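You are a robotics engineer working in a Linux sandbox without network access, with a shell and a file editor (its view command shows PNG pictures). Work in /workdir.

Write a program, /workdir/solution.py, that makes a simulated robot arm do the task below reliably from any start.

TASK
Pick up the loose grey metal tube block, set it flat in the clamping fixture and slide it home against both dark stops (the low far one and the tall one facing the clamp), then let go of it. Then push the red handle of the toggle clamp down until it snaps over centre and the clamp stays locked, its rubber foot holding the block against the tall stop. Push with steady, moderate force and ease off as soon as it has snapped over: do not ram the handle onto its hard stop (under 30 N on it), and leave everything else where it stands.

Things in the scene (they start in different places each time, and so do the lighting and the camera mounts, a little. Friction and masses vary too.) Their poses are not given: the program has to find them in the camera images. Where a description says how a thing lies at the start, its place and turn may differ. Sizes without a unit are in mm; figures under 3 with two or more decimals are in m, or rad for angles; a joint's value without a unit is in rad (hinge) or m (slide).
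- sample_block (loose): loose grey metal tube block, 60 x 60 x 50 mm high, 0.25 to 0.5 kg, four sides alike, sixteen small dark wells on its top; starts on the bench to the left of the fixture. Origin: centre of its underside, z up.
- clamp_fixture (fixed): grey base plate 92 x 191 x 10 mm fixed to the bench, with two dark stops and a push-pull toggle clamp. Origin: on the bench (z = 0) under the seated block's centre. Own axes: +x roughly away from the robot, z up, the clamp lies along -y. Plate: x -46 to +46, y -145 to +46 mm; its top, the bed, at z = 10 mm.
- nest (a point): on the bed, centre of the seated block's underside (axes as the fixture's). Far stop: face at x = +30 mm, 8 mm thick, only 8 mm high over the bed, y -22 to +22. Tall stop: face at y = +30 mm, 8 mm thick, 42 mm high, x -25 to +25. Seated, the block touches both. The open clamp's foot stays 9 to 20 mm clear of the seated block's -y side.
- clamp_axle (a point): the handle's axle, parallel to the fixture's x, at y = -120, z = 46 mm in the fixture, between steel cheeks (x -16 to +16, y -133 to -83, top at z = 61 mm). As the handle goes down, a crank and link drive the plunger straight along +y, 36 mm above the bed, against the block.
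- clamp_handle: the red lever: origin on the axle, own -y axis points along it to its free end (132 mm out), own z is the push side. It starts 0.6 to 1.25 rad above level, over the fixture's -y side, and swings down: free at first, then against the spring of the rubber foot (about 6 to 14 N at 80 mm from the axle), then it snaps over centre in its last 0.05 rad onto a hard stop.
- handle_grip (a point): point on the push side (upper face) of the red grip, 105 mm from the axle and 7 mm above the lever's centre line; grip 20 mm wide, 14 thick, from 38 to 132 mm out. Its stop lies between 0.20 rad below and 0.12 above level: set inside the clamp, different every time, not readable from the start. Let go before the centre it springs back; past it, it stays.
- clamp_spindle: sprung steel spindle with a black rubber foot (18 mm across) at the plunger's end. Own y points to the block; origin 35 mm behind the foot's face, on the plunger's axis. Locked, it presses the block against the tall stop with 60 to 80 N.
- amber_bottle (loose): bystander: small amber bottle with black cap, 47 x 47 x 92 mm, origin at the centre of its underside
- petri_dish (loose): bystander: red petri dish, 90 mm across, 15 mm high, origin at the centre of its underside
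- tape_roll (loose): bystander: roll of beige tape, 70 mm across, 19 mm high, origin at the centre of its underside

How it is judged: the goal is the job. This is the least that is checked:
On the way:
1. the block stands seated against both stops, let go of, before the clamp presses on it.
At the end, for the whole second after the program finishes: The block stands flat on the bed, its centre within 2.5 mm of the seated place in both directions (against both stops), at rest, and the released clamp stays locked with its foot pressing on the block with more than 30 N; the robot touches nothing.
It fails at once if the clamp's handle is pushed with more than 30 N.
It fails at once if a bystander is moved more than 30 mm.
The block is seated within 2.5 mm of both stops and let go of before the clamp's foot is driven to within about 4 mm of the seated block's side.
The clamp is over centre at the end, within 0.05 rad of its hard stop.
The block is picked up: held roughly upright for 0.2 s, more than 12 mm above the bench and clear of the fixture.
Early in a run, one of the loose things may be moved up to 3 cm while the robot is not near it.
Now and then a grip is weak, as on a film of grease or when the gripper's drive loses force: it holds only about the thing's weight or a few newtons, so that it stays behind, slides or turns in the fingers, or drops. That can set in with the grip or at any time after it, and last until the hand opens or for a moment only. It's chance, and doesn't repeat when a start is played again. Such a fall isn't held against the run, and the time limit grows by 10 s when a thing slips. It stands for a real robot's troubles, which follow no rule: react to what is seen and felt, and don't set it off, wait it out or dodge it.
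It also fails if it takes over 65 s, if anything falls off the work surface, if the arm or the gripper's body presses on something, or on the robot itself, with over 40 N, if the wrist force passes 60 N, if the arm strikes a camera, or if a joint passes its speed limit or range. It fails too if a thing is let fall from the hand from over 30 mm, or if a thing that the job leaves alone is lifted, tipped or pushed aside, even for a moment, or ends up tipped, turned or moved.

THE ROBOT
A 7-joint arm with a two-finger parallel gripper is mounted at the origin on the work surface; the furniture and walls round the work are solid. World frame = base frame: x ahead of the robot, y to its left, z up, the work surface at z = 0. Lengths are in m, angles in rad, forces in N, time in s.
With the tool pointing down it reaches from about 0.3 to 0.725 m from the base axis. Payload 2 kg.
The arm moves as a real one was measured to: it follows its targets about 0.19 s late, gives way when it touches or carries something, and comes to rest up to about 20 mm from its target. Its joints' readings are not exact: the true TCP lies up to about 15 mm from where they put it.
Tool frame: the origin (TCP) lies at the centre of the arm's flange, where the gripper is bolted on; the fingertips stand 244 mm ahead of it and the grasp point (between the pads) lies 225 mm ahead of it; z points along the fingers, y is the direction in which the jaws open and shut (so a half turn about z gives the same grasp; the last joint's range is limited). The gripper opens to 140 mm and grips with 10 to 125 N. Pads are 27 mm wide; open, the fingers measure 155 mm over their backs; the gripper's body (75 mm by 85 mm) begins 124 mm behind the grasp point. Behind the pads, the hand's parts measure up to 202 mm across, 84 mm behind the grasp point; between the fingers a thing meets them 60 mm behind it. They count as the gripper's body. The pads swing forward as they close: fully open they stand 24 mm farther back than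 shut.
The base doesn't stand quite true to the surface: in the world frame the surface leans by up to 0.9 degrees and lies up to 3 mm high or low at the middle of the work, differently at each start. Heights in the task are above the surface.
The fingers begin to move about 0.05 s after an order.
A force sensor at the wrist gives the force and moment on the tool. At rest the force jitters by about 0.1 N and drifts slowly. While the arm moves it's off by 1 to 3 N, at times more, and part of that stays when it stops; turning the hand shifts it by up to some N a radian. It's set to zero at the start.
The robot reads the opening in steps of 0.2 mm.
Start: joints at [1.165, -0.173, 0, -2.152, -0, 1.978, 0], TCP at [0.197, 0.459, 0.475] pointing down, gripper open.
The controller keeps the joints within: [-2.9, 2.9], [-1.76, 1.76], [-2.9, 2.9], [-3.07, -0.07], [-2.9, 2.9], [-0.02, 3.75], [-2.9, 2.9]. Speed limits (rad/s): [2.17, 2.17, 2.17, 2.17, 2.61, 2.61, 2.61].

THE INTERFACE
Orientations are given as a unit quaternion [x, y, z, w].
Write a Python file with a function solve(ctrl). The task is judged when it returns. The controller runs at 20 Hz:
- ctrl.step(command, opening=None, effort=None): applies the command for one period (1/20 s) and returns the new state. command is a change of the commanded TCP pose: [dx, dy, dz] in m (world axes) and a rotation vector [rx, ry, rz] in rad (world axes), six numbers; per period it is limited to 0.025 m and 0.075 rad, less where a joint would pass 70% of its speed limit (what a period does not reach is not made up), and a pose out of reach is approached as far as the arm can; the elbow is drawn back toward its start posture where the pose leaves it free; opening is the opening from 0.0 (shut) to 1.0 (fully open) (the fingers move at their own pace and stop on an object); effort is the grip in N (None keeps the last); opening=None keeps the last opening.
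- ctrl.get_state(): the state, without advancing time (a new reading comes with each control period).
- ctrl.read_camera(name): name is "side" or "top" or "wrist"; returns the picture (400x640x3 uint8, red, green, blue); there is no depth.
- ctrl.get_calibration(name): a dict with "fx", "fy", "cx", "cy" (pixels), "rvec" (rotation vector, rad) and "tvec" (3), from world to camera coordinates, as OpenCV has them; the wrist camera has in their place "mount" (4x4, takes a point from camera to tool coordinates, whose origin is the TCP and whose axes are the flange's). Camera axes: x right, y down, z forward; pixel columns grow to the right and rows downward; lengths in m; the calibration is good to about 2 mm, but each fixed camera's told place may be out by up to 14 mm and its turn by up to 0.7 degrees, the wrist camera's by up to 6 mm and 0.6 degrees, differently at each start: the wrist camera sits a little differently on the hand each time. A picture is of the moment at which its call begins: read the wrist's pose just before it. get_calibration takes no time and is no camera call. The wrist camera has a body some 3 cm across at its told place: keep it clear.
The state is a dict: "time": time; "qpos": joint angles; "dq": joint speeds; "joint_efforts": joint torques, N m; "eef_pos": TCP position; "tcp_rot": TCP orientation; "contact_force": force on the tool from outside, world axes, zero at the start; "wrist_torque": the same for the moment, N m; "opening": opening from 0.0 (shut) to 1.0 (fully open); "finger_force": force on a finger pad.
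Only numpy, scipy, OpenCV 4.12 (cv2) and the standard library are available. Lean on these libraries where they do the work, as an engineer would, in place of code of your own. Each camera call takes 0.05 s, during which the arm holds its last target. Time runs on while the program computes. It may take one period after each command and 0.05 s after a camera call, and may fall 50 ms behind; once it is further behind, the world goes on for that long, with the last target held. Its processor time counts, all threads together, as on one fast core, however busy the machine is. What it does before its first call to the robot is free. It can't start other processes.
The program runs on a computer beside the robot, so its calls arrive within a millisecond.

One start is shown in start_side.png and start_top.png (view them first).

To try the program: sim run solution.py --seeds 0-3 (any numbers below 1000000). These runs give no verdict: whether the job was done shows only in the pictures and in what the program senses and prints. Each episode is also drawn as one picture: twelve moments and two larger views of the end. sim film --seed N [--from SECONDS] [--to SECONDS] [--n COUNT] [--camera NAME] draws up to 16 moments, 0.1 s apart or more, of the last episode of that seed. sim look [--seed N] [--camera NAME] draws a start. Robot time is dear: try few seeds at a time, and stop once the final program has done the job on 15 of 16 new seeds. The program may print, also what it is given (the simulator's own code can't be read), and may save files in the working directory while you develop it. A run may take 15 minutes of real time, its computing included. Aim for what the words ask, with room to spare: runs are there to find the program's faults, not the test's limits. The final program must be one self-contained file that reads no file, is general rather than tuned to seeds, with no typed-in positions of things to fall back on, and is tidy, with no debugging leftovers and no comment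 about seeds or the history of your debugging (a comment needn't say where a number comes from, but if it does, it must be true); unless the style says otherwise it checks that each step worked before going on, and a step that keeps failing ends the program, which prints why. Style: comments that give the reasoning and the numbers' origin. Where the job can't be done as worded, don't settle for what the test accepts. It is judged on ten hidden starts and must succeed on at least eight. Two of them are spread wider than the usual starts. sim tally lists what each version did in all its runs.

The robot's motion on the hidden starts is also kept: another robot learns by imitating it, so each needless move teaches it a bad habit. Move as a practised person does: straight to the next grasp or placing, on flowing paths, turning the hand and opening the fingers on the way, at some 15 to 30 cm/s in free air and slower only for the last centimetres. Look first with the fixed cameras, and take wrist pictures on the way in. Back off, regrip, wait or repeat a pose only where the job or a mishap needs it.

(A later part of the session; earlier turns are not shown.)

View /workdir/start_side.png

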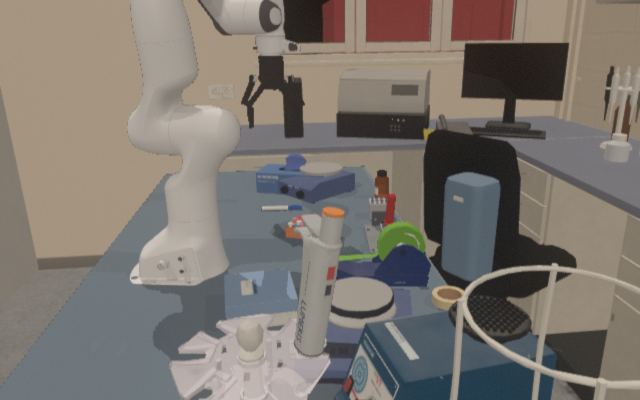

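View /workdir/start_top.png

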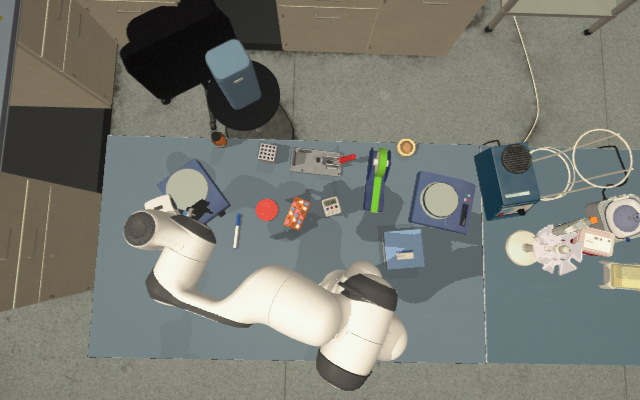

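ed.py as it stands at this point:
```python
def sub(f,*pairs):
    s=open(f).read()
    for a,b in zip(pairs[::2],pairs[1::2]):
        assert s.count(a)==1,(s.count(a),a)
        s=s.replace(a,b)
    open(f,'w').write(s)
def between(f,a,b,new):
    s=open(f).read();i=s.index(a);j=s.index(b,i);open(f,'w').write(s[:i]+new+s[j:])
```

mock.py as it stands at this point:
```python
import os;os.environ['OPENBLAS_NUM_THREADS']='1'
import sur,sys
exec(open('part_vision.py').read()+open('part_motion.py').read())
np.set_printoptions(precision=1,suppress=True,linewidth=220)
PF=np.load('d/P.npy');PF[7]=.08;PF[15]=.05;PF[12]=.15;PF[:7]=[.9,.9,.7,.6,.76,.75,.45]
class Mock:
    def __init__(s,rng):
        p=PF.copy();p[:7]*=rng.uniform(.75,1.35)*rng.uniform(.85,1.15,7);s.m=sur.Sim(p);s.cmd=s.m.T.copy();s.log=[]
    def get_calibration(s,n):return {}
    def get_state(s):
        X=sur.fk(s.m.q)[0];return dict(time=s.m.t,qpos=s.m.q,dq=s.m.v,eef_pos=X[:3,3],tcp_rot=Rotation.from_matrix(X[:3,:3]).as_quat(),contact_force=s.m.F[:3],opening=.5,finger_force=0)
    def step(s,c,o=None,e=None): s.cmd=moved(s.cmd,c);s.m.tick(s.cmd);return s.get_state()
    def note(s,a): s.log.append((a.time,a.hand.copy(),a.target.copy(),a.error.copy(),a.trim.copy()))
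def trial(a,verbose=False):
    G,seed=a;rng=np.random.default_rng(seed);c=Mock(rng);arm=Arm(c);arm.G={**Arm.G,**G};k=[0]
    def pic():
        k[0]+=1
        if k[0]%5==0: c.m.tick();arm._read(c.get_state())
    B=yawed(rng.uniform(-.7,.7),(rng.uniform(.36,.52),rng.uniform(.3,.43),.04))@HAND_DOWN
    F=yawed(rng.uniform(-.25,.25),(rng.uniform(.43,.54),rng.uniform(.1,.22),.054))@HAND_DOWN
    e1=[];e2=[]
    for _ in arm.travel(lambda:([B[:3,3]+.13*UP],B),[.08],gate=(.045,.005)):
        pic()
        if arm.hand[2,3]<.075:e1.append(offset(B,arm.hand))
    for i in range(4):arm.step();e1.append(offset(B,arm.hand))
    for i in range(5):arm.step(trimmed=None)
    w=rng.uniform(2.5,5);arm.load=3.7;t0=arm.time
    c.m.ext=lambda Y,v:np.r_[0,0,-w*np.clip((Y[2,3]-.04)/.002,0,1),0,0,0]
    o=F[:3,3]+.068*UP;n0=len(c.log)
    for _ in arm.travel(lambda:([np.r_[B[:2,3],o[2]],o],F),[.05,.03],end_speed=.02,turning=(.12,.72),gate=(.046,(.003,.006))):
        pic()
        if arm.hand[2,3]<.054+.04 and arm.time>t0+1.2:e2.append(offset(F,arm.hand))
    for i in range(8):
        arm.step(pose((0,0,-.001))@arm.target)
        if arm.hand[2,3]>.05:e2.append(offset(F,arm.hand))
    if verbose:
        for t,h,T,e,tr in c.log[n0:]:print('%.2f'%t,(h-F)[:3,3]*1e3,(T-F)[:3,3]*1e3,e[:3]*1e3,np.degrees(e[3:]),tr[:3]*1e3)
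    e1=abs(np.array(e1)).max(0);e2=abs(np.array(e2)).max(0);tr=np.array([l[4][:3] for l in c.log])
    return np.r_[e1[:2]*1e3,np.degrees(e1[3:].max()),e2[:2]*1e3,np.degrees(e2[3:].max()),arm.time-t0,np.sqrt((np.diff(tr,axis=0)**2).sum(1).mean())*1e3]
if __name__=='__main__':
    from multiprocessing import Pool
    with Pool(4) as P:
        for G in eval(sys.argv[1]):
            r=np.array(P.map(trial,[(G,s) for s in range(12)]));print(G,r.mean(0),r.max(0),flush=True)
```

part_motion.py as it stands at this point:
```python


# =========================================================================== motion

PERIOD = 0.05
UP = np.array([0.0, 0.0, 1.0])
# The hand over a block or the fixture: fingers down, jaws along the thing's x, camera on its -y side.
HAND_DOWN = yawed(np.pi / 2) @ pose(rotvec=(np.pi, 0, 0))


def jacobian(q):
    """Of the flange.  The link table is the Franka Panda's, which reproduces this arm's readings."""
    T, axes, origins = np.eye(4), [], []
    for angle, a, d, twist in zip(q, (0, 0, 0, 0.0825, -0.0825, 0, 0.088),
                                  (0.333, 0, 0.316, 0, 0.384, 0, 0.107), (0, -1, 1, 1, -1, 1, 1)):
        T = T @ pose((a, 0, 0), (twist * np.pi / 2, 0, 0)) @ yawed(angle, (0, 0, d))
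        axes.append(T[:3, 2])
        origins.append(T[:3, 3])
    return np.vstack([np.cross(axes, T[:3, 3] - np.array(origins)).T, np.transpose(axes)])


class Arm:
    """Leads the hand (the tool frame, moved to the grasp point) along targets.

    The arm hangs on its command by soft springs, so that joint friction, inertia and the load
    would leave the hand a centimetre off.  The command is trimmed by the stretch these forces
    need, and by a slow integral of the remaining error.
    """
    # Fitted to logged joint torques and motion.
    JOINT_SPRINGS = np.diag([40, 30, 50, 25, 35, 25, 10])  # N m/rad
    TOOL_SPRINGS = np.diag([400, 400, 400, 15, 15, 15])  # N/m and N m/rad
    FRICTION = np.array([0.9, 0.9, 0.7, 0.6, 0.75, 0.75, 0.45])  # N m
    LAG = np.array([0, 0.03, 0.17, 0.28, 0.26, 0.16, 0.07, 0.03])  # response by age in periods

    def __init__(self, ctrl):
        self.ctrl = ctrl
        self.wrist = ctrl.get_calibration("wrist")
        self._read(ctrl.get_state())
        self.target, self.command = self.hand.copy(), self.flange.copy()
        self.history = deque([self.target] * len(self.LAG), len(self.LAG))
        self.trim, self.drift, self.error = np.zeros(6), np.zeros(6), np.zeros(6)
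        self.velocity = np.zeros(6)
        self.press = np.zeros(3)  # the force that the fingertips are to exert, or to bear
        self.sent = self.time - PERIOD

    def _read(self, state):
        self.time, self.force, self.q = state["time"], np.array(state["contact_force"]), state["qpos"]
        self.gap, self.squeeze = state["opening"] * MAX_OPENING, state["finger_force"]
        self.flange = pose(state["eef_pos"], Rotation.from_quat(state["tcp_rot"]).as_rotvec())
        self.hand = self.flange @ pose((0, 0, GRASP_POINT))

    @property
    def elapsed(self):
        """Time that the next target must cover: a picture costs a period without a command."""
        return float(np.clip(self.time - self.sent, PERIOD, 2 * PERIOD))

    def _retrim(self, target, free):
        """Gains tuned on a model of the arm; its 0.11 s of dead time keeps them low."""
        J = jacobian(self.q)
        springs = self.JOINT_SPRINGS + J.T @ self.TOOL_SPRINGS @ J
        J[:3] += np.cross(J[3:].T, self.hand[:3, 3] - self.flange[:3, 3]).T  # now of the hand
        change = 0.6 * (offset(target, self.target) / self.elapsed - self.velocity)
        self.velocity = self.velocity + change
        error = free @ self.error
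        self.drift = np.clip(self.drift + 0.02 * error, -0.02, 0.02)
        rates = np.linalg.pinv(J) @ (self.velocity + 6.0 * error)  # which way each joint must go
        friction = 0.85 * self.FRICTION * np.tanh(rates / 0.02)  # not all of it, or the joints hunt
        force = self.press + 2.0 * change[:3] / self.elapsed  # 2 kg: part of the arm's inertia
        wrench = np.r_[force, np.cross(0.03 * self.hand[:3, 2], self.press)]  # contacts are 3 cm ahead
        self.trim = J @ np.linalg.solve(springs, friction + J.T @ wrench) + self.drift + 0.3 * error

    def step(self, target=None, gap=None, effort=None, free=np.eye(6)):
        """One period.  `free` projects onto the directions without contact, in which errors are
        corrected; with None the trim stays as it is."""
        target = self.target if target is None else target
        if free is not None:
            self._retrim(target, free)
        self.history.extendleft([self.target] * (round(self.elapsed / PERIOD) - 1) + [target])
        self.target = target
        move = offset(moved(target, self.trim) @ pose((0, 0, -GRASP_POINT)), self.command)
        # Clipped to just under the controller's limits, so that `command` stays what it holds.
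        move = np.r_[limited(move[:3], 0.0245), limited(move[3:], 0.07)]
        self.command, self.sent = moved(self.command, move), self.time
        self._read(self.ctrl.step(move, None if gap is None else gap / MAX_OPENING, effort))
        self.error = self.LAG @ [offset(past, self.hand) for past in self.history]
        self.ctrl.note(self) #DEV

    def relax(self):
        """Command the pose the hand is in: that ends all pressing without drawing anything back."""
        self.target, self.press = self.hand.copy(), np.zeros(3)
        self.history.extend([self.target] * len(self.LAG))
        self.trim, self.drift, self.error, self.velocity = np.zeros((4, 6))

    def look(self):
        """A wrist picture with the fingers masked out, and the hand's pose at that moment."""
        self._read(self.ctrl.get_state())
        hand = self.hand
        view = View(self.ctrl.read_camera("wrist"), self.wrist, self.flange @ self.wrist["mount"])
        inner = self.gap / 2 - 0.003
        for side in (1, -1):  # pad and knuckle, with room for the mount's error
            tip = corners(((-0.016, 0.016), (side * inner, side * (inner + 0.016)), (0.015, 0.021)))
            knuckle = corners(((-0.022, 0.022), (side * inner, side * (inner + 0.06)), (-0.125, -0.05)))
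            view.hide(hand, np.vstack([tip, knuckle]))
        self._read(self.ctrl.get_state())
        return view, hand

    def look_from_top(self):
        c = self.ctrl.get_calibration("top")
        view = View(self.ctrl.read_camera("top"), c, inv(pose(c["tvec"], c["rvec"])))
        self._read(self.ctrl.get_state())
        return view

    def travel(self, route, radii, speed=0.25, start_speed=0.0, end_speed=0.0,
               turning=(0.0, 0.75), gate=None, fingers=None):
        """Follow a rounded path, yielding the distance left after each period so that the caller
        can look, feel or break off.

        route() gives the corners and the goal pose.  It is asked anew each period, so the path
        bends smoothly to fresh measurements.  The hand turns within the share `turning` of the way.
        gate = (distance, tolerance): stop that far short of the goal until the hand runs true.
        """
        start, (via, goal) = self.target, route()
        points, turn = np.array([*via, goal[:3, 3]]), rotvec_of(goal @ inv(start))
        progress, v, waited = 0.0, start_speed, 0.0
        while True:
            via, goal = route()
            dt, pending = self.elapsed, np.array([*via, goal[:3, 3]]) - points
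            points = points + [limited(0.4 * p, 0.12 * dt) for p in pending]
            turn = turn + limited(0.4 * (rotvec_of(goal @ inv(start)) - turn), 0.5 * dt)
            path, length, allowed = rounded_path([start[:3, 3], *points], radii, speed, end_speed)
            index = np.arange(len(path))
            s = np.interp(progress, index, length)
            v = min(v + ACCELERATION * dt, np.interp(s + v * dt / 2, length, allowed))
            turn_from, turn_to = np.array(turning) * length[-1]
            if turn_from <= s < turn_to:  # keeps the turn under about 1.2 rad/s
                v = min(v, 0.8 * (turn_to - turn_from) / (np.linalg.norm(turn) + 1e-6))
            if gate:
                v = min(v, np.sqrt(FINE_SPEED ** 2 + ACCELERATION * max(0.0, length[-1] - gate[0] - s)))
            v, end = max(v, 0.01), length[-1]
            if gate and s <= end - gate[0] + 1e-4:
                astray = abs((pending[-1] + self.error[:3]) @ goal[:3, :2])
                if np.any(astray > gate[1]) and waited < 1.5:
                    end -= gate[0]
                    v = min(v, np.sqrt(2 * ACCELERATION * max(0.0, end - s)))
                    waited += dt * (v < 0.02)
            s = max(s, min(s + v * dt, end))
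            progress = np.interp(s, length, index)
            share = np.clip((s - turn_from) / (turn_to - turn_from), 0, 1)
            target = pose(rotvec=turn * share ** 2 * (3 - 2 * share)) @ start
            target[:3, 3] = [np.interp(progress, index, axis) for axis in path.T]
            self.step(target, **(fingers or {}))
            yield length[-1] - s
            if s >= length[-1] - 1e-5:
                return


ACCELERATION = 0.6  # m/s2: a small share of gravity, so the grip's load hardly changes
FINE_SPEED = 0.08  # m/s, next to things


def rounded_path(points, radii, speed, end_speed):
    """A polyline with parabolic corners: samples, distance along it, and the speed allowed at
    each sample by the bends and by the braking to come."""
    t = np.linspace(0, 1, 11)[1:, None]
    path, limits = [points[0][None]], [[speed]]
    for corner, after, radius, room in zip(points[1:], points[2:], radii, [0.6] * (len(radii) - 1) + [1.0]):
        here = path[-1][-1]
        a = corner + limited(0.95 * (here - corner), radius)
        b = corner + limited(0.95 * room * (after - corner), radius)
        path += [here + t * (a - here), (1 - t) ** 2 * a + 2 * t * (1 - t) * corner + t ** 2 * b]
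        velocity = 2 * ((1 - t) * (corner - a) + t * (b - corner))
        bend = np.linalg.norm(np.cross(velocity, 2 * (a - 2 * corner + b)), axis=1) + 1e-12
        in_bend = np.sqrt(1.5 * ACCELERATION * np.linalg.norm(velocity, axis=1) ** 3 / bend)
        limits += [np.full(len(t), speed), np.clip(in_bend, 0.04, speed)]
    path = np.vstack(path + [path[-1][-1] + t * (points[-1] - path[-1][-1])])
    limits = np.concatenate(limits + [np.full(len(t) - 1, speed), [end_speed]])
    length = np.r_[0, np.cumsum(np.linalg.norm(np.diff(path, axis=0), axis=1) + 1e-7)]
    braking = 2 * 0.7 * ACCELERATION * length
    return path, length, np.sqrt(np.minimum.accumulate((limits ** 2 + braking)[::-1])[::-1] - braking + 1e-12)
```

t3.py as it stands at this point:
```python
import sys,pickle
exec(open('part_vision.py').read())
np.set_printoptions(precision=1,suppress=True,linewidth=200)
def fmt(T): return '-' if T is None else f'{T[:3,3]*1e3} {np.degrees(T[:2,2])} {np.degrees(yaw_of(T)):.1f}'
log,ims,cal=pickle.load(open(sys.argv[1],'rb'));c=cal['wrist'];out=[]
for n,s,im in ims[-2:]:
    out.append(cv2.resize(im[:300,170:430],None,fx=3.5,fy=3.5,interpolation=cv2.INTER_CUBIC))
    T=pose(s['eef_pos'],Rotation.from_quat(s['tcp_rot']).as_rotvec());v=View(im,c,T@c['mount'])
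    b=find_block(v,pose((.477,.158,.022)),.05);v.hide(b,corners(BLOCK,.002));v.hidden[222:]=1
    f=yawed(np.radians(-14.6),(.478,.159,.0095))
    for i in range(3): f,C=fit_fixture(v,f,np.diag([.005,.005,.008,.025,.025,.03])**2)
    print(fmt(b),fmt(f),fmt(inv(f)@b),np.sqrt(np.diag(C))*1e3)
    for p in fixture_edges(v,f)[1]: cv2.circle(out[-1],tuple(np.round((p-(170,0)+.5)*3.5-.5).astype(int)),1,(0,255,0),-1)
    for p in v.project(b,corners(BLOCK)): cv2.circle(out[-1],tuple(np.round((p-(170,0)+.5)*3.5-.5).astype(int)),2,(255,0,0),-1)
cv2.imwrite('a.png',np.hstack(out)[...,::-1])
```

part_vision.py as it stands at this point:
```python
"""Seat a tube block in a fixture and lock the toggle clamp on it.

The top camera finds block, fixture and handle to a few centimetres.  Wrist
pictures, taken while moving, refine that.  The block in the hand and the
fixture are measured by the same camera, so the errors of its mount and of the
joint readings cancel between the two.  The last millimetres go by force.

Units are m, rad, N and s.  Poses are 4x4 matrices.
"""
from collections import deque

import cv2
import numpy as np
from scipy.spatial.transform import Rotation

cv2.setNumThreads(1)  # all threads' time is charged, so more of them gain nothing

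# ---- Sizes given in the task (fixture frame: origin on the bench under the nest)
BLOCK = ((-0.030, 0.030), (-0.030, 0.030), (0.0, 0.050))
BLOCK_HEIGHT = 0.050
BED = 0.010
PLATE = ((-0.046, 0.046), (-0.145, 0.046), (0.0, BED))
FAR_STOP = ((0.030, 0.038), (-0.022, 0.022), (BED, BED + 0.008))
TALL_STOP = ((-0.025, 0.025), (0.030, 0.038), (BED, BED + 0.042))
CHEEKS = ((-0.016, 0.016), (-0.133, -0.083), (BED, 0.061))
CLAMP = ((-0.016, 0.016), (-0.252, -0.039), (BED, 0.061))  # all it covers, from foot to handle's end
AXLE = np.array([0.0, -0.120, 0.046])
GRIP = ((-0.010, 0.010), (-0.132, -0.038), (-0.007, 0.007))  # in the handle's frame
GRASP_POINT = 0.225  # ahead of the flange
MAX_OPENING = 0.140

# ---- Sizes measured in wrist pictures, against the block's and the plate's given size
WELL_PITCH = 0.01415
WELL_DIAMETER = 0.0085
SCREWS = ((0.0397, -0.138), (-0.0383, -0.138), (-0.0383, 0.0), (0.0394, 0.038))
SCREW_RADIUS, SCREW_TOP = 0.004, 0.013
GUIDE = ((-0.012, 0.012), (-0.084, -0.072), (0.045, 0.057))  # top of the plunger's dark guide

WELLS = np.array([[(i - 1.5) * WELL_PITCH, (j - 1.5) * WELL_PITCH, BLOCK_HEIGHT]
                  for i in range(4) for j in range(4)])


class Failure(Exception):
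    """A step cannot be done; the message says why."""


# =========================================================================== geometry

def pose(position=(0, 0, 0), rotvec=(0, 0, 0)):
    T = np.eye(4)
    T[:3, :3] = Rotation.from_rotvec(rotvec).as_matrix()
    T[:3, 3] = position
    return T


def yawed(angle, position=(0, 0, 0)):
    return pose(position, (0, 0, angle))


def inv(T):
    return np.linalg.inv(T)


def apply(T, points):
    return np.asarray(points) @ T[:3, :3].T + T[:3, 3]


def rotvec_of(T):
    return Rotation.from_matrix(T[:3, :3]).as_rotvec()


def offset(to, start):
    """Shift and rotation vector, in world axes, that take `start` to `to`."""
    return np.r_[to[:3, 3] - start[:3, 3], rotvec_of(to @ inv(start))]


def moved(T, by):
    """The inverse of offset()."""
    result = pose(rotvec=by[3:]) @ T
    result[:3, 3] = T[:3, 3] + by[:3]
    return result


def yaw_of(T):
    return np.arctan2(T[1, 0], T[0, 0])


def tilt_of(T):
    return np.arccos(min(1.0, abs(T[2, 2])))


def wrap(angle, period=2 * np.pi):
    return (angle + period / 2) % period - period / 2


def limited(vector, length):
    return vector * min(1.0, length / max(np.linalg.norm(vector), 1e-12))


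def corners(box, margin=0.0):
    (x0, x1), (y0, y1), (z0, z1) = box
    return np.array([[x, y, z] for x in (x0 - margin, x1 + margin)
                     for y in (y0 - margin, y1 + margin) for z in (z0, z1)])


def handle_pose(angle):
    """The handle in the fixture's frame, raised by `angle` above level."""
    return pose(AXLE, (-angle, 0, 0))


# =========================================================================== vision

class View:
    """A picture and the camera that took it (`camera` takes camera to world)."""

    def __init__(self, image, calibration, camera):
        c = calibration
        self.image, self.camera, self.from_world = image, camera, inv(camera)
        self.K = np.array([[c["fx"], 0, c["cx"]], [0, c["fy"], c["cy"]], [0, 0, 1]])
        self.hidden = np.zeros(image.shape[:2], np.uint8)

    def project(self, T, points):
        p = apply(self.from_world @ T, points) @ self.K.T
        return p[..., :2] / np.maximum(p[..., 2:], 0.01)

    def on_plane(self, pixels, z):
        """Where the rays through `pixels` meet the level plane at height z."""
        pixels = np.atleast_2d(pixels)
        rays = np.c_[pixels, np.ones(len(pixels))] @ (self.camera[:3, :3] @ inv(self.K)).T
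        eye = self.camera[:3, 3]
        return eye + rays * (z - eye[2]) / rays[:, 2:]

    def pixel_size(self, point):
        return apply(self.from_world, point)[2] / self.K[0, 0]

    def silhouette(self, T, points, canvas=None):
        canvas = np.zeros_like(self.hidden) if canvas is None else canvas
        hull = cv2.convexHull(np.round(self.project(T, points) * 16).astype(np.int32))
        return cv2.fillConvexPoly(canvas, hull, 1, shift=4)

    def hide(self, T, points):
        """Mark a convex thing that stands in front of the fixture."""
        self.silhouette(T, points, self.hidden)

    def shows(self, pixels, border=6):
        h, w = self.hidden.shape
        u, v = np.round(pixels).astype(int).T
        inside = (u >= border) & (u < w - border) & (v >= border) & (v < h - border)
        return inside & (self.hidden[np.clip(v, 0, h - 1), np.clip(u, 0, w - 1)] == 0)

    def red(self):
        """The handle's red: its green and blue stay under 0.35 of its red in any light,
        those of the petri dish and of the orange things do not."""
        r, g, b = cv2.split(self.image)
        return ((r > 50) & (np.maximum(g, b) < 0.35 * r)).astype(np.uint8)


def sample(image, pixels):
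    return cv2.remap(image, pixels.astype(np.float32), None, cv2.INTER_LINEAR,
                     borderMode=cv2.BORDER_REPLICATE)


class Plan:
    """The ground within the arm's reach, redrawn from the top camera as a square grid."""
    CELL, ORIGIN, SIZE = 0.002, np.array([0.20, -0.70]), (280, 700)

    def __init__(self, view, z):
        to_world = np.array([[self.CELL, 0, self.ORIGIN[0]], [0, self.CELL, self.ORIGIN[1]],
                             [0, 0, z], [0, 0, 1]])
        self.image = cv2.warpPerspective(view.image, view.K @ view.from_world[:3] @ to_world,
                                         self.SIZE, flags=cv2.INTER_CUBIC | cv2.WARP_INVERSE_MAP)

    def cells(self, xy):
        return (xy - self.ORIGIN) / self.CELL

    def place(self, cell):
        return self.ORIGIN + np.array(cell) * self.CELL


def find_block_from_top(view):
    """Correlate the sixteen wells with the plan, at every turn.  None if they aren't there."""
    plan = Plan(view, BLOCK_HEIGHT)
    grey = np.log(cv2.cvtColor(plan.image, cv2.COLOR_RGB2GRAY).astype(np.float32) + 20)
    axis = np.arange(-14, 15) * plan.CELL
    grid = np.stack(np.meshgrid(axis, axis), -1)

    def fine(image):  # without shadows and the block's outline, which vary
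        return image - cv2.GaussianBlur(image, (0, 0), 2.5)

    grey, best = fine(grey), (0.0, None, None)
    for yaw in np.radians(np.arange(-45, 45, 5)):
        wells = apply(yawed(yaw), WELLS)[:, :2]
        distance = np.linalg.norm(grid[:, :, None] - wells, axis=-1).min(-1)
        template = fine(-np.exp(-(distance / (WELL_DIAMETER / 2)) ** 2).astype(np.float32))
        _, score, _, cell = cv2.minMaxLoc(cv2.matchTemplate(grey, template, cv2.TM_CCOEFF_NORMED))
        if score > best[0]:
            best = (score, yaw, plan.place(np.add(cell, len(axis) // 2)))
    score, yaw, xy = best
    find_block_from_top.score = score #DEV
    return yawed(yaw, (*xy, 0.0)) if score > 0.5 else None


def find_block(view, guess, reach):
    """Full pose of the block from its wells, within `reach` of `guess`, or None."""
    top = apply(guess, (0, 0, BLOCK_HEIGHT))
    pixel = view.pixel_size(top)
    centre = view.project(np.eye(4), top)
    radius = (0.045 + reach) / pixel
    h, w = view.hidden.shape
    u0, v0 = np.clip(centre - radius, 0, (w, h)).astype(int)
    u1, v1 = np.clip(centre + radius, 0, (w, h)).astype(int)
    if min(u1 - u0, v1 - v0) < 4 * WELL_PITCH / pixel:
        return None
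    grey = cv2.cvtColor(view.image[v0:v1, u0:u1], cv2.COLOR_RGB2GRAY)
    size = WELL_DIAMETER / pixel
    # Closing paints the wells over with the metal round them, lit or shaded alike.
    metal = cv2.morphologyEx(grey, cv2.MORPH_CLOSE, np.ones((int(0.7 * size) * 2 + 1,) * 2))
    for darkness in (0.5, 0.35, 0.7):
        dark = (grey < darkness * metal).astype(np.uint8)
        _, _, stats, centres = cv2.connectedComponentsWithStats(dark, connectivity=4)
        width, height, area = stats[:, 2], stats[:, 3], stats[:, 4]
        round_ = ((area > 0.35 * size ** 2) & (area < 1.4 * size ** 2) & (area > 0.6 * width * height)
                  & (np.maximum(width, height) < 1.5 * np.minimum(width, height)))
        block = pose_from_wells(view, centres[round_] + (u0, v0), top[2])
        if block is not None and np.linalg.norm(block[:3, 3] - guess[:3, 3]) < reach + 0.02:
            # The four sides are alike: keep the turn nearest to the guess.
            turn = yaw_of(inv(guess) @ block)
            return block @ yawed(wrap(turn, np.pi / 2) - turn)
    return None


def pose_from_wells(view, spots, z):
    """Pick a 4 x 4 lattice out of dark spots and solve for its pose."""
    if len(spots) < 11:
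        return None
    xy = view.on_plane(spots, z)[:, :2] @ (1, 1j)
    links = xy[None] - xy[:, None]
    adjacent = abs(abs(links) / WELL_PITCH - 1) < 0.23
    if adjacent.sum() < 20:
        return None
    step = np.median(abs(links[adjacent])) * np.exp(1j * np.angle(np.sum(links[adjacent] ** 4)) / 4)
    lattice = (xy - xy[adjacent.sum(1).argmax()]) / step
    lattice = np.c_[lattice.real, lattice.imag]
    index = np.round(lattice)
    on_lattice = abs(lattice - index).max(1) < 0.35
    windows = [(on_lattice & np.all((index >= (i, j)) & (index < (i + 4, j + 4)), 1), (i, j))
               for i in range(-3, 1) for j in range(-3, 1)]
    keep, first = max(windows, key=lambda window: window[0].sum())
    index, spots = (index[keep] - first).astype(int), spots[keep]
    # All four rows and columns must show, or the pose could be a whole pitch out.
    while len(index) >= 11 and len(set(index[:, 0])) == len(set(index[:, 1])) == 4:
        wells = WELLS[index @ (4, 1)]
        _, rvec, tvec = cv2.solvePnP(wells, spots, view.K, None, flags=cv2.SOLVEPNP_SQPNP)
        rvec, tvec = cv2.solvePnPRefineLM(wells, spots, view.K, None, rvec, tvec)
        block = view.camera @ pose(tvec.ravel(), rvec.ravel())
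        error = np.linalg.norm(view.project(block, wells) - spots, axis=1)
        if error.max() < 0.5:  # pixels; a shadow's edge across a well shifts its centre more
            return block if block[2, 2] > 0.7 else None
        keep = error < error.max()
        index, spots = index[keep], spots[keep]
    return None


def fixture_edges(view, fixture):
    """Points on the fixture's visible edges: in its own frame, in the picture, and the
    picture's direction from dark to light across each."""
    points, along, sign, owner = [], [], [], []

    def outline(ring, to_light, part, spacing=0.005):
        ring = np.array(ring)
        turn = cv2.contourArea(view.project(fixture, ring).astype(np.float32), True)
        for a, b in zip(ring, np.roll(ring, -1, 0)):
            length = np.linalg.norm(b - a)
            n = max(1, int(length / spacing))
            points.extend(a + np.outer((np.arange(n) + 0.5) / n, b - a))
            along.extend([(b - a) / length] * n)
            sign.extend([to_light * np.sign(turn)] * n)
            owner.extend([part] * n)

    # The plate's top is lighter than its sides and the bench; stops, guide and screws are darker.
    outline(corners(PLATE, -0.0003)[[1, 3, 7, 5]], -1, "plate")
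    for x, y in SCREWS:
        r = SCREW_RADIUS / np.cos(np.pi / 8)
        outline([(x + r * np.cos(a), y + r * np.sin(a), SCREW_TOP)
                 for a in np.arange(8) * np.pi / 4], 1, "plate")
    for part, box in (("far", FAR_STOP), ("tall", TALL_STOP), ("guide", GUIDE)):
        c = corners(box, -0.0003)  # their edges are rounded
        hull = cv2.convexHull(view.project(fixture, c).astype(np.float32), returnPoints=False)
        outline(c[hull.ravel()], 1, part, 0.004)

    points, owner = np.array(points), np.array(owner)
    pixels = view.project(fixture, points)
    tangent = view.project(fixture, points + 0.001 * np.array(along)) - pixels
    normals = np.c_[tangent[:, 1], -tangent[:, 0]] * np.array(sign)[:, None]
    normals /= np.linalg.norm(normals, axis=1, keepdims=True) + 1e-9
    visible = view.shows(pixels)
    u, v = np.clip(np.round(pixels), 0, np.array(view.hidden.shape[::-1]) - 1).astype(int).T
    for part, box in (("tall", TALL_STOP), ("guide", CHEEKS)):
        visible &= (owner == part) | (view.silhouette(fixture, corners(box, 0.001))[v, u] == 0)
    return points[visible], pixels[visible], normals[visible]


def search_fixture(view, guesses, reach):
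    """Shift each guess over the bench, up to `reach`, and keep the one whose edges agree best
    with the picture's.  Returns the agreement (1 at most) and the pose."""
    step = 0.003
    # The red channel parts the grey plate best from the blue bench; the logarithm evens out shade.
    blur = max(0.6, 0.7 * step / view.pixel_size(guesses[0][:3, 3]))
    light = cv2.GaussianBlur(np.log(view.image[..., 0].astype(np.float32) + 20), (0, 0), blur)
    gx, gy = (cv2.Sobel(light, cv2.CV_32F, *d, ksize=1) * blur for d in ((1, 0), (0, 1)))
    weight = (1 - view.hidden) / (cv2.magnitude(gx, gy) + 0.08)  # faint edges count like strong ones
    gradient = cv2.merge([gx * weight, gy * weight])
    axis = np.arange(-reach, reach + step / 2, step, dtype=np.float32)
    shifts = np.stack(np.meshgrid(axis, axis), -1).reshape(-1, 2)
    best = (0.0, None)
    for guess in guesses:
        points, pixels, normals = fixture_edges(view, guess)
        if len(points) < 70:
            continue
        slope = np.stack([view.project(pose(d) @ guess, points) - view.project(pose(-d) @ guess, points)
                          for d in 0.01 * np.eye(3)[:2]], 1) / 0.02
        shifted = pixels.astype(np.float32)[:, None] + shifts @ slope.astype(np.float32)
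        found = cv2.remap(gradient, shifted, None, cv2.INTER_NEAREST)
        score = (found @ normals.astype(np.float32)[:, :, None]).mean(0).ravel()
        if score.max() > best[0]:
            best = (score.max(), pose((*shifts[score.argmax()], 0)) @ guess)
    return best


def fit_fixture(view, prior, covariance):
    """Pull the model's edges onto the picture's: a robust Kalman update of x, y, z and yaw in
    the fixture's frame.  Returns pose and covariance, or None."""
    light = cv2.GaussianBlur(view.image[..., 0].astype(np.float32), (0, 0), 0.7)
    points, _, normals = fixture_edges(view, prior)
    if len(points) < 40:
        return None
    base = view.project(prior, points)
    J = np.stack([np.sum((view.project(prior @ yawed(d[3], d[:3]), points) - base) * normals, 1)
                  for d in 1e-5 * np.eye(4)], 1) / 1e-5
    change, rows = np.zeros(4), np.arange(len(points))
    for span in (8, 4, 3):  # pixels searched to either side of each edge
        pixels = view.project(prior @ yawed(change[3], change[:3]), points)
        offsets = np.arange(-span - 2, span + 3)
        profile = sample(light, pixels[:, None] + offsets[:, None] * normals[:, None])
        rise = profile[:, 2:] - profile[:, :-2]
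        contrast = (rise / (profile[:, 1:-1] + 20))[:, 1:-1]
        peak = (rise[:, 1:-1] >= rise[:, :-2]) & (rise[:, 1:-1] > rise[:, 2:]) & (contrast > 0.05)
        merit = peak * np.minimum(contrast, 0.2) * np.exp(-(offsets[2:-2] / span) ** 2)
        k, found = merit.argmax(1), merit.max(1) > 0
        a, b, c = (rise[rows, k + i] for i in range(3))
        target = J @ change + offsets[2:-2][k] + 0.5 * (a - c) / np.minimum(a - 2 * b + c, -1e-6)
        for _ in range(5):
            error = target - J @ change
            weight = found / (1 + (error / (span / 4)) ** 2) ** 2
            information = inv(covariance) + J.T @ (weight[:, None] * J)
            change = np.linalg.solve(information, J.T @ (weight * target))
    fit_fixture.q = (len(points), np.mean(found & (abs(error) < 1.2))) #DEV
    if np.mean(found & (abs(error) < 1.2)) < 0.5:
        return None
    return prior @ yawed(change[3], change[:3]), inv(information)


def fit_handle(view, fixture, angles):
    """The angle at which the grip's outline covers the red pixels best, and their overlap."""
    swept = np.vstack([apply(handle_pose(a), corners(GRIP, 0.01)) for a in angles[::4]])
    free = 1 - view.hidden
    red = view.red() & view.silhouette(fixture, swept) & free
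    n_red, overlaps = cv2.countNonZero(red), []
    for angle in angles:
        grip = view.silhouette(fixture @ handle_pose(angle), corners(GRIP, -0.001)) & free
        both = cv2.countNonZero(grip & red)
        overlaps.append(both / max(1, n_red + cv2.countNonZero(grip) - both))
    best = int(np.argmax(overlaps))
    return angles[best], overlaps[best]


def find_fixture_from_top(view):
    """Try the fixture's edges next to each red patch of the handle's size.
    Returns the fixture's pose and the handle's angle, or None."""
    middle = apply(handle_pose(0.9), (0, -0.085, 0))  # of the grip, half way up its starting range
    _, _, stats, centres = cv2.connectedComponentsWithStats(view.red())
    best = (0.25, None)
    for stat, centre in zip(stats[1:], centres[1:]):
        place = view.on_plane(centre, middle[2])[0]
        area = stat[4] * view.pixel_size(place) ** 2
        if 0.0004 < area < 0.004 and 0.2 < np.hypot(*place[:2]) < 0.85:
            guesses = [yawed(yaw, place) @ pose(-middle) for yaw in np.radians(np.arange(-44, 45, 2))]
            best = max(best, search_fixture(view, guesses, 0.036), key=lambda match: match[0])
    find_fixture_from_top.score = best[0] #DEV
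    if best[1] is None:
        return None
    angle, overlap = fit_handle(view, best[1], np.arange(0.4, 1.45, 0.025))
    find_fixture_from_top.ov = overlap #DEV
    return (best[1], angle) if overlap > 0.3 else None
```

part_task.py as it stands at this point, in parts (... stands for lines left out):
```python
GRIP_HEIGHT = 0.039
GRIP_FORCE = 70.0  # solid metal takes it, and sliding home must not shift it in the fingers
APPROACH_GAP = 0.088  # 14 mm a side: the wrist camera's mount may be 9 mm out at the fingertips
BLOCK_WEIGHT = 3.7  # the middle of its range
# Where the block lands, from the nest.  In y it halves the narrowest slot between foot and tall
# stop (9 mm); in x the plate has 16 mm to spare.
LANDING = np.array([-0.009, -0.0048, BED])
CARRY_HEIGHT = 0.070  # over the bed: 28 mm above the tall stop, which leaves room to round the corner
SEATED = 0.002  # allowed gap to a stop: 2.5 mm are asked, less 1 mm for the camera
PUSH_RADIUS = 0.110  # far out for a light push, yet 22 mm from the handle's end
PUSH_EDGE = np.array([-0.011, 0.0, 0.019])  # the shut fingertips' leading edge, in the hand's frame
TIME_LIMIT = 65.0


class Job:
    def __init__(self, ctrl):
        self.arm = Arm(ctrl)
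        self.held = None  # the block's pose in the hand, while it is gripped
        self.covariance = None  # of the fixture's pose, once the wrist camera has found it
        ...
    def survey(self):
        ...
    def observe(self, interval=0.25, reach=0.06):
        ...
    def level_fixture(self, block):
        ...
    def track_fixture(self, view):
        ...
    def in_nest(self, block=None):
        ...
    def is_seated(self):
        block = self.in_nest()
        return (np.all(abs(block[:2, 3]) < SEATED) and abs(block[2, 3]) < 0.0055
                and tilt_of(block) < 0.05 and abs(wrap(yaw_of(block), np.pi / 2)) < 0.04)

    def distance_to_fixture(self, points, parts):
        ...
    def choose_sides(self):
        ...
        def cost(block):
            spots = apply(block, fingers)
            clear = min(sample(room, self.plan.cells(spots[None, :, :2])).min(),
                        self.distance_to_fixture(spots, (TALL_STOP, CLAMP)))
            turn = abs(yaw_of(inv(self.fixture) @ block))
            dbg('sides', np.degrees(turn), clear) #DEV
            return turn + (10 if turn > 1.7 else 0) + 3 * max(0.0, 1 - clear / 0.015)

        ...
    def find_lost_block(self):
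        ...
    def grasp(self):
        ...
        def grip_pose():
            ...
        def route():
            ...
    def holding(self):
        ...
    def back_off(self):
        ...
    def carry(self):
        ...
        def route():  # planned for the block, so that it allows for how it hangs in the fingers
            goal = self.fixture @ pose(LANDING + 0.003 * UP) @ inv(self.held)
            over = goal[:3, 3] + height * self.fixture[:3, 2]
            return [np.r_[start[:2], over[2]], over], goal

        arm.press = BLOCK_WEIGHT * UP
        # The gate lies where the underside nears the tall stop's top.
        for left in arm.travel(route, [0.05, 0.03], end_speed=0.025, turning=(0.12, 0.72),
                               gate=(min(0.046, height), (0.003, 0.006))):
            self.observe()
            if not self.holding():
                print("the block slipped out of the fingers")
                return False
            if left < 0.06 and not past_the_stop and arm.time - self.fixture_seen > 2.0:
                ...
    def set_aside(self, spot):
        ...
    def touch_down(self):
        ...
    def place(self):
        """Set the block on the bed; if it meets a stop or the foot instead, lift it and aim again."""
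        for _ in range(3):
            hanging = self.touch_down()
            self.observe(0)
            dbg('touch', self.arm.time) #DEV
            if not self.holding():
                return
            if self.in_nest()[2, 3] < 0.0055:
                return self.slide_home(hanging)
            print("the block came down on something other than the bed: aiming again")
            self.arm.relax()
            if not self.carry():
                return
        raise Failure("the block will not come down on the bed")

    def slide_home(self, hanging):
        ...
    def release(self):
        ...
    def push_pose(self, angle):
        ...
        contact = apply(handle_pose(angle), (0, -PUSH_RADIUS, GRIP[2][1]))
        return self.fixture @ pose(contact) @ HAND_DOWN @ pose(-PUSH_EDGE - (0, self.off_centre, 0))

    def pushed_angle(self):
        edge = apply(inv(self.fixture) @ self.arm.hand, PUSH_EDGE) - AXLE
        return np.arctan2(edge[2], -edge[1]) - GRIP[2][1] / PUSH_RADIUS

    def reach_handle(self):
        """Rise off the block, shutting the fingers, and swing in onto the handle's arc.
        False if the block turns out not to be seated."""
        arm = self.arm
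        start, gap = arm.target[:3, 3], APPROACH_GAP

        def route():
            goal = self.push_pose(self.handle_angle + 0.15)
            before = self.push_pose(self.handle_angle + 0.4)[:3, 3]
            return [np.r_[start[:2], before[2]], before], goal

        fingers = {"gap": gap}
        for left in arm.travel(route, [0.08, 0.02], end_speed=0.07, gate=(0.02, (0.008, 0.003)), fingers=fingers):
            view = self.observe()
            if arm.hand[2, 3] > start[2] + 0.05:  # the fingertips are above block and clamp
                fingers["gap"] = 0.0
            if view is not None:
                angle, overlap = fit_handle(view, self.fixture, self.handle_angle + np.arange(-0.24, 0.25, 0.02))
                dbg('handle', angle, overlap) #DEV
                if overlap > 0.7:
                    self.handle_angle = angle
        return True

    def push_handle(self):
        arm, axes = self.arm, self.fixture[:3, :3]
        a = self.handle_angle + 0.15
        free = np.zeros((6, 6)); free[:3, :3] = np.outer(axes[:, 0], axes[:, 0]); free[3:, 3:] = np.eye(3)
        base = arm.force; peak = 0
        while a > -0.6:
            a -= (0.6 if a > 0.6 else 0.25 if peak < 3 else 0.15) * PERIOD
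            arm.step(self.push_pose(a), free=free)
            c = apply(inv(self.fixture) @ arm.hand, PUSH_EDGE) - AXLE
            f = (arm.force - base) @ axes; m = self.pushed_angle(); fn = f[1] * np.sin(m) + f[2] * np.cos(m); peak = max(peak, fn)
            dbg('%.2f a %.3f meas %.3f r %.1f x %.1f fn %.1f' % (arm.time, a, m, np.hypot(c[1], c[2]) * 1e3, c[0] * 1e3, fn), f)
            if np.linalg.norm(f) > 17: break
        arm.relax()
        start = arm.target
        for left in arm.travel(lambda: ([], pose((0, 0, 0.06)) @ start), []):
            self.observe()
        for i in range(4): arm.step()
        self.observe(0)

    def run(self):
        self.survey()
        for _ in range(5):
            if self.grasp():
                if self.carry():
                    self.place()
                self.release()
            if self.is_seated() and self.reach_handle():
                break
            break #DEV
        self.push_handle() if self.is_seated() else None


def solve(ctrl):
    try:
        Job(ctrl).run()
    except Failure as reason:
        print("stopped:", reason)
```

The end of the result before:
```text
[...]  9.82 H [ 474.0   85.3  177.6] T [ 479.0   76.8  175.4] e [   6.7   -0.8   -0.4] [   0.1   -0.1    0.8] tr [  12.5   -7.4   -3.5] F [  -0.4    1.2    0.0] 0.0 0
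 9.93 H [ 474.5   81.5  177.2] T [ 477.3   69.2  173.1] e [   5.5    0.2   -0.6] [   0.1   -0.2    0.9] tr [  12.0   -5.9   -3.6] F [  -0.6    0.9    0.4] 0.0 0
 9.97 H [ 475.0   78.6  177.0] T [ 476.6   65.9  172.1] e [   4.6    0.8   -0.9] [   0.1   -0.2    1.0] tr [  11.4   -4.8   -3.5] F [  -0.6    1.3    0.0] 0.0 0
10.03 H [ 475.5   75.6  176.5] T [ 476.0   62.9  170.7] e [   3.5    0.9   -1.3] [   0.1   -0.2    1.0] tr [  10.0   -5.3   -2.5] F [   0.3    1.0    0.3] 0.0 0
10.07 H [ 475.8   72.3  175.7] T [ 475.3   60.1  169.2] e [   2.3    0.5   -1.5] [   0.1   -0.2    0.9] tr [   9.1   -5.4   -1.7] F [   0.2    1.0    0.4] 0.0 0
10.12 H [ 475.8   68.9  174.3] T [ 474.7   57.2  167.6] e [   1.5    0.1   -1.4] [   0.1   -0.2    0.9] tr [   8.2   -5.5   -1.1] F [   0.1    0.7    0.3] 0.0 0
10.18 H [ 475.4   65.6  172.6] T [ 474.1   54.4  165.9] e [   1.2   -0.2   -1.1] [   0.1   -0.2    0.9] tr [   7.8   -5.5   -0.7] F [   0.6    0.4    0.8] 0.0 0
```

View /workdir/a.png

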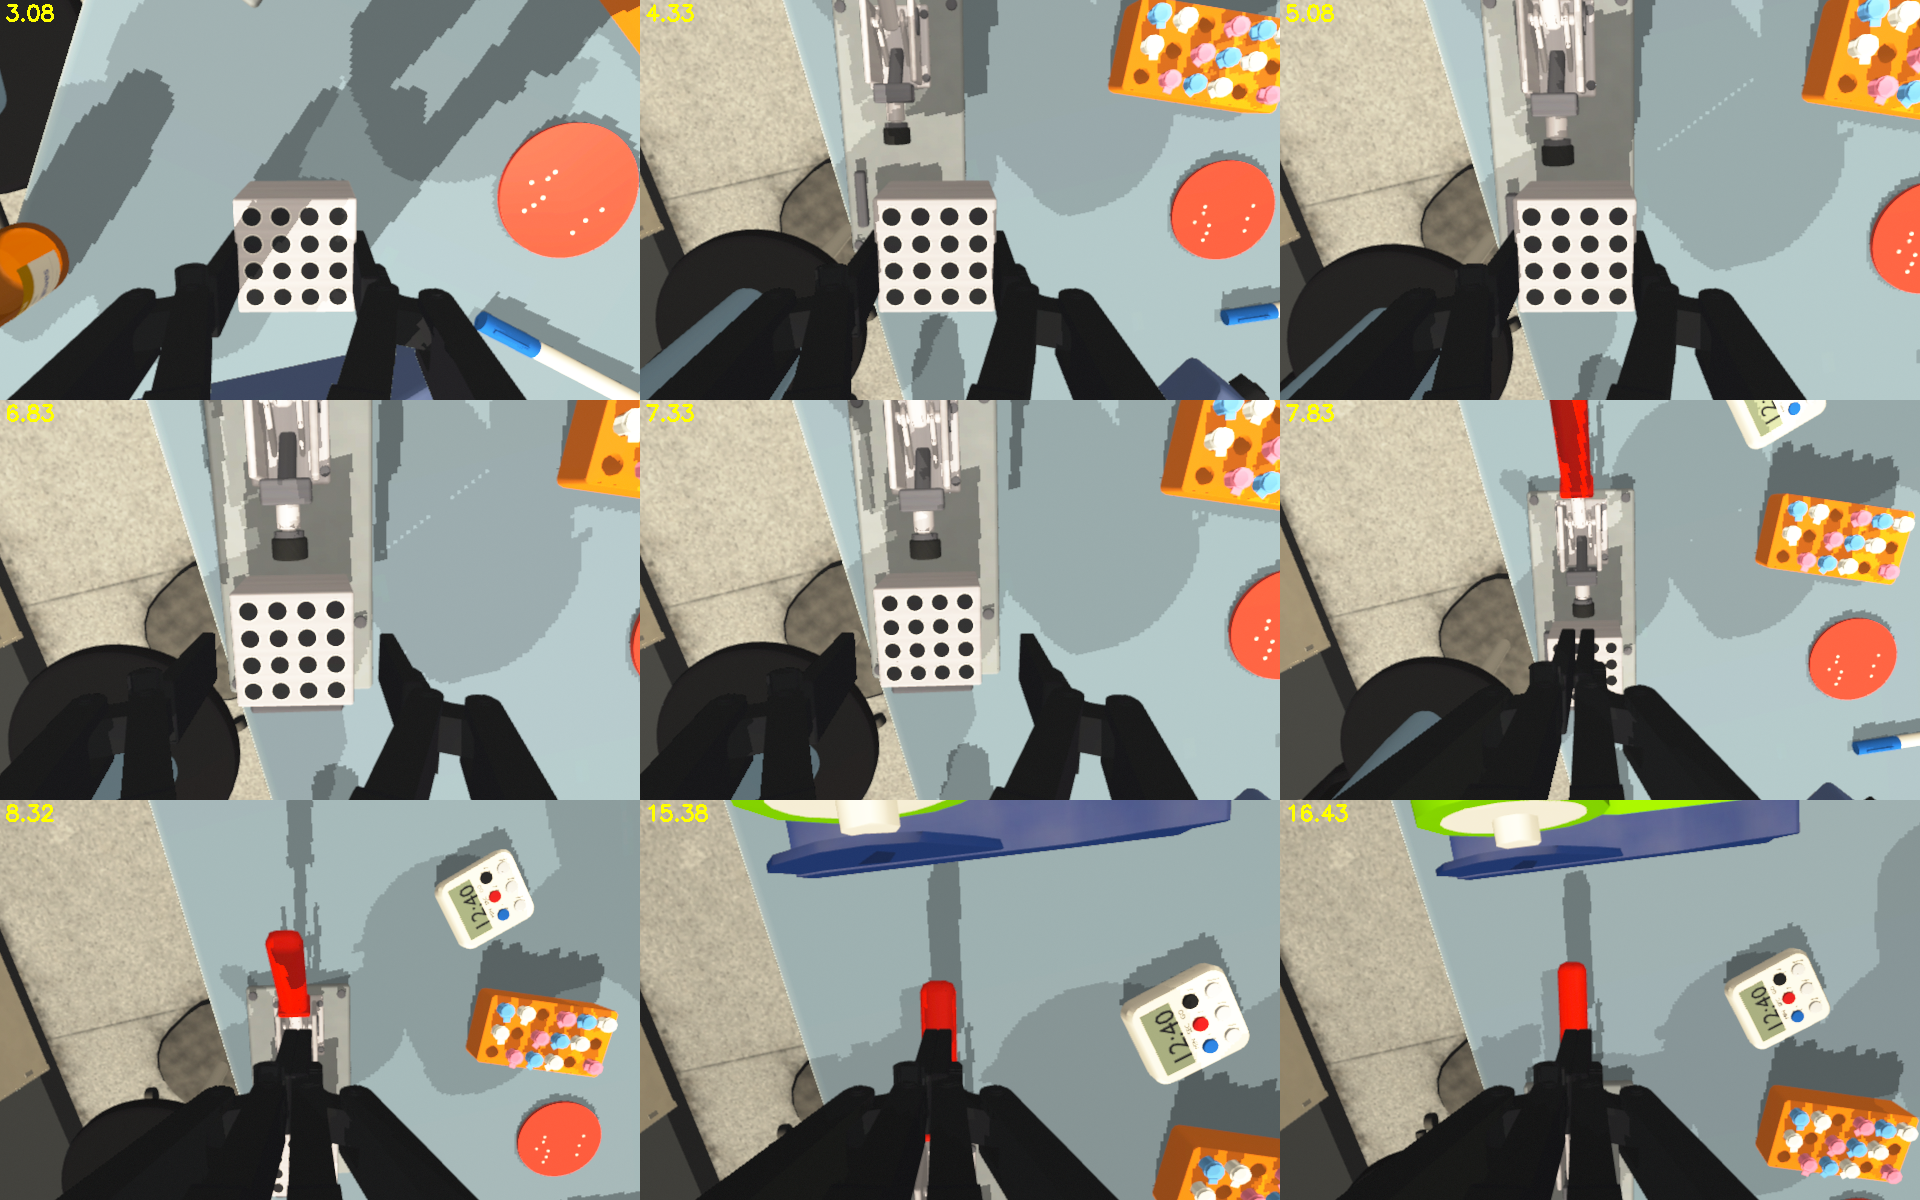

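```bash
cd /workdir; python3 - <<'E'
from ed import *
sub('part_motion.py',
'''        move = np.r_[limited(move[:3], 0.0245), limited(move[3:], 0.07)]
''','''        move = np.r_[limited(move[:3], 0.0245), limited(move[3:], 0.07)]
        move /= max(1.0, np.max(abs(np.linalg.pinv(self.jacobian) @ move) / self.JOINT_STEP))
''',
"    LAG = np","    JOINT_STEP = 0.6 * PERIOD * np.array([2.17] * 4 + [2.61] * 3)  # the controller cuts off at 0.7\n    LAG = np",
"        self.time, self.force, self.q = state[\"time\"], np.array(state[\"contact_force\"]), state[\"qpos\"]\n",
"        self.time, self.force = state[\"time\"], np.array(state[\"contact_force\"])\n        self.jacobian = jacobian(state[\"qpos\"])\n",
"J = jacobian(self.q)","J = self.jacobian.copy()",
"        self.drift = np.clip(self.drift + 0.02 * error, -0.02, 0.02)\n",
"""        at_rest = np.linalg.norm(self.velocity[:3]) < 0.02  # in motion most of the error is passing
        self.drift = np.clip(self.drift + (0.06 if at_rest else 0.02) * error, -0.02, 0.02)
""",
"self.trim, self.drift, self.error, self.velocity = np.zeros((4, 6))","self.trim, self.error, self.velocity = self.drift, np.zeros(6), np.zeros(6)",
"# keeps the turn under about 1.2 rad/s\n                v = min(v, 0.8 *","# keeps the turn under about 0.9 rad/s\n                v = min(v, 0.6 *",
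)
sub('part_vision.py',"< 1.2)) < 0.5:","< 1.2)) < 0.45:")
between('part_task.py',"    def reach_handle(self):","def solve(ctrl)",'''    def reach_handle(self):
        """Rise off the block, shutting the fingers, and swing in onto the handle's arc.
        False if the block turns out not to be seated."""
        arm = self.arm
        start, fingers = arm.target[:3, 3], {"gap": APPROACH_GAP}

        def route():  # the last stretch runs along the arc, well ahead of the handle
            before = self.push_pose(self.handle_angle + 0.3)[:3, 3]
            return [np.r_[start[:2], before[2]], before], self.push_pose(self.handle_angle + 0.05)

        for _ in arm.travel(route, [0.08, 0.02], end_speed=FINE_SPEED, gate=(0.015, (0.02, 0.004)),
                            fingers=fingers):
            self.observe()
            if arm.hand[2, 3] > start[2] + 0.05:  # the fingertips are above block and clamp
                fingers["gap"] = 0.0
            if not self.is_seated():
                return False
        return True

    def push_handle(self, angle):
        """Follow the handle's arc down from `angle` until the clamp snaps.  Returns the force
        felt in free air, and the way up from the handle.

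        The handle swings freely, then resists more and more, then less, and at the centre it
        runs away from the fingers: 5 mm further on is its hard stop.
        """
        arm, (across, back, up) = self.arm, self.fixture[:3, :3].T
        free = np.eye(6)
        free[:3, :3] = np.outer(across, across)
        idle = deque([arm.force], 12)
        speed, peak, least, slack = FINE_SPEED / PUSH_RADIUS, 0.0, np.inf, 0
        while True:
            angle -= speed * arm.elapsed
            arm.step(self.push_pose(angle), free=free)
            reached = self.pushed_angle()
            normal = np.sin(reached) * back + np.cos(reached) * up
            force = (arm.force - np.median(idle, 0)) @ normal
            if peak < LOADED and force < 1.0:
                idle.append(arm.force)
            peak = max(peak, force)
            waning = peak > LOADED and force < 0.85 * peak
            dbg('%.2f a %.3f meas %.3f x %.1f fn %.1f sp %.2f' % (arm.time, angle, reached, apply(inv(self.fixture) @ arm.hand, PUSH_EDGE)[0] * 1e3, force, speed), arm.force) #DEV
            slack = slack + 1 if waning and force < 0.6 else 0
            on_stop = force > MAX_PUSH or (least < 0.5 * peak and force > least + 2.5)
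            if slack >= 2 or on_stop:
                return np.median(idle, 0), normal
            if reached < -0.32:  # the lowest stop, and 13 mm for the camera's error
                raise Failure("the handle gave no resistance: the fingers missed it or the foot missed the block")
            if waning:
                # The arm's springs are wound up by the peak force and would shoot the hand at the
                # stop, so unwind them as the force falls, and slow down with it.
                least = min(least, force)
                arm.press = 0.7 * (0.85 * peak - force) * normal
                speed = 0.1 + 0.25 * max(force, 0.0) / peak
            else:
                speed = max(0.4, speed - 0.05) if angle < 0.55 else speed

    def let_go_of_handle(self, idle, normal):
        """Ease off and lift clear.  True if the handle stays down."""
        arm = self.arm
        snapped_at = self.pushed_angle()
        arm.relax()
        start, following = arm.hand[:3, 3], []
        goal = pose(0.06 * normal) @ arm.target
        for _ in arm.travel(lambda: ([], goal), [], 0.15):
            # Short of the centre, the handle comes up with the fingers and presses on them.
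            if 0.006 < (arm.hand[:3, 3] - start) @ normal < 0.035:
                following.append((arm.force - idle) @ normal)
        for _ in range(4):
            arm.step()
        seen, overlap = fit_handle(arm.look()[0], self.fixture, np.arange(-0.3, 1.3, 0.04))
        dbg('letgo', snapped_at, np.array(following), seen, overlap) #DEV
        # Sprung back, it stands at least 0.4 rad above its stop.
        sprung = np.mean(following or [0.0]) > 3.0 or (overlap > 0.6 and seen > snapped_at + 0.25)
        self.handle_angle = max(seen, snapped_at + 0.4) if sprung else snapped_at
        return not sprung

    # ---- the whole

    def seat_block(self):
        for _ in range(5):
            if self.grasp():
                if self.carry():
                    self.place()
                self.release()
                if self.is_seated() and self.reach_handle():
                    return
            print("the block is not seated: taking it again")
        raise Failure("the block could not be seated in five tries")

    def lock_clamp(self):
        for _ in range(3):
            if self.let_go_of_handle(*self.push_handle(self.handle_angle + 0.05)):
                return
            print("the handle sprang back: pushing it again")
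            for _ in self.arm.travel(lambda: ([], self.push_pose(self.handle_angle + 0.05)), [], FINE_SPEED):
                pass
        raise Failure("the clamp does not stay locked")


''')
sub('part_task.py',"        Job(ctrl).run()\n","        job = Job(ctrl)\n        job.survey()\n        job.seat_block()\n        job.lock_clamp()\n        print(\"done: the block is seated and the clamp is locked\")\n",
"TIME_LIMIT = 65.0\n","LOADED = 3.0  # the rubber foot is at work: it gives 4.4 to 10 N at this radius\nMAX_PUSH = 18.0  # well over the foot's most, well under the 30 N allowed\n",
"abs(block[2, 3]) < 0.0055","abs(block[2, 3]) < 0.008",
"            if self.in_nest()[2, 3] < 0.0055:\n","            x, _, z = self.in_nest()[:3, 3]\n            if z < (0.015 if x < -0.001 else 0.004):  # only past the far stop's face can it rest on that\n",
"            if left < 0.06 and not past_the_stop and arm.time - self.fixture_seen > 2.0:","            if left < 0.05 and self.covariance is None:",
'''            clear = min(sample(room, self.plan.cells(spots[None, :, :2])).min(),
                        self.distance_to_fixture(spots, (TALL_STOP, CLAMP)))
''','''            clear = np.array([sample(room, self.plan.cells(spots[None, :, :2])).min(),
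                              self.distance_to_fixture(spots, (TALL_STOP, CLAMP))])
''',
"dbg('sides', np.degrees(turn), clear)","dbg('sides', np.degrees(turn), clear*1e3)",
"3 * max(0.0, 1 - clear / 0.015)","np.maximum(0, 1 - clear / 0.015) @ (2.5, 6)",
)
E
cat > mock2.py <<'E'
from mock import *
exec(open('part_task.py').read())
L=[]
def dbg(*a): L.append(' '.join(map(str,a)))
def push(a):
    Fp,stop,seed=a;rng=np.random.default_rng(seed);c=Mock(rng);j=Job(c);arm=j.arm;L.clear()
    j.fixture=yawed(rng.uniform(-.25,.25),(rng.uniform(.43,.54),rng.uniform(.1,.3),0));j.handle_angle=.8
    for _ in arm.travel(lambda:([j.push_pose(1.15)[:3,3]],j.push_pose(.85)),[.02],end_speed=.08,gate=(.015,(.02,.004))):pass
    hit=[];R=j.fixture[:3,:3]
    def ext(Y,v):
        e=apply(inv(j.fixture)@Y[:,:],(0,0,0))*0+apply(inv(j.fixture),Y[:3,3]+R@(0,-.011,-.019))-AXLE
        m=np.arctan2(e[2],-e[1])-.0636;k=1.25 if m<0 else 1;th=m*k;ph=(th-stop-.05)/.37
        F=k*(Fp*2.6*ph*(1-ph*ph)*.9+.12*Fp*(1-ph*ph)) if -.05<ph<1 else 0;F=max(F,0)
        if th<stop: F=(stop-th)*.11*15000;hit.append((-v[2]*1e3,F))
        return np.r_[R@(0,np.sin(m),np.cos(m))*F+rng.normal(0,.2,3),0,0,0]
    c.m.ext=ext;t0=arm.time;idle,n=j.push_handle(.85);t1=arm.time;arm.relax();goal=pose(.02*n)@arm.target;lo=9
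    for _ in arm.travel(lambda:([],goal),[],.15): m=j.pushed_angle();lo=min(lo,m*(1.25 if m<0 else 1))
    return np.r_[Fp,stop*100,t1-t0,(lo-stop)*100,hit[0][0] if hit else 0,max(h[1] for h in hit) if hit else 0]
if __name__=='__main__':
    from multiprocessing import Pool
    print('Fpeak stop*100 time lowest-stop(crad) hit mm/s  hitN')
    with Pool(4) as P: print(np.array(P.map(push,[(F,s,i+int(F)) for F in (4,7,11) for i,s in enumerate((-.2,-.1,0,.12))])))
E
python3 mock2.py
```

```text
Fpeak stop*100 time lowest-stop(crad) hit mm/s  hitN
[[  4.  -20.    2.4  -0.2  55.9  20.4]
 [  4.  -10.    2.1  -1.   47.2  17.7]
 [  4.    0.    1.9   0.4   0.    0. ]
 [  4.   12.    1.6  -0.5  28.1   8.7]
 [  7.  -20.    2.4  -0.1  74.4  27.6]
 [  7.  -10.    2.2  -0.4  60.5  23.4]
 [  7.    0.    2.   -1.   51.6  18.1]
 [  7.   12.    1.8   0.   65.5  20.5]
 [ 11.  -20.    2.5  -0.7 114.6  42.1]
 [ 11.  -10.    2.3   0.2  97.7  33.8]
 [ 11.    0.    2.1  -0.6  95.6  34.6]
 [ 11.   12.    1.9  -0.3 100.3  36.3]]
```

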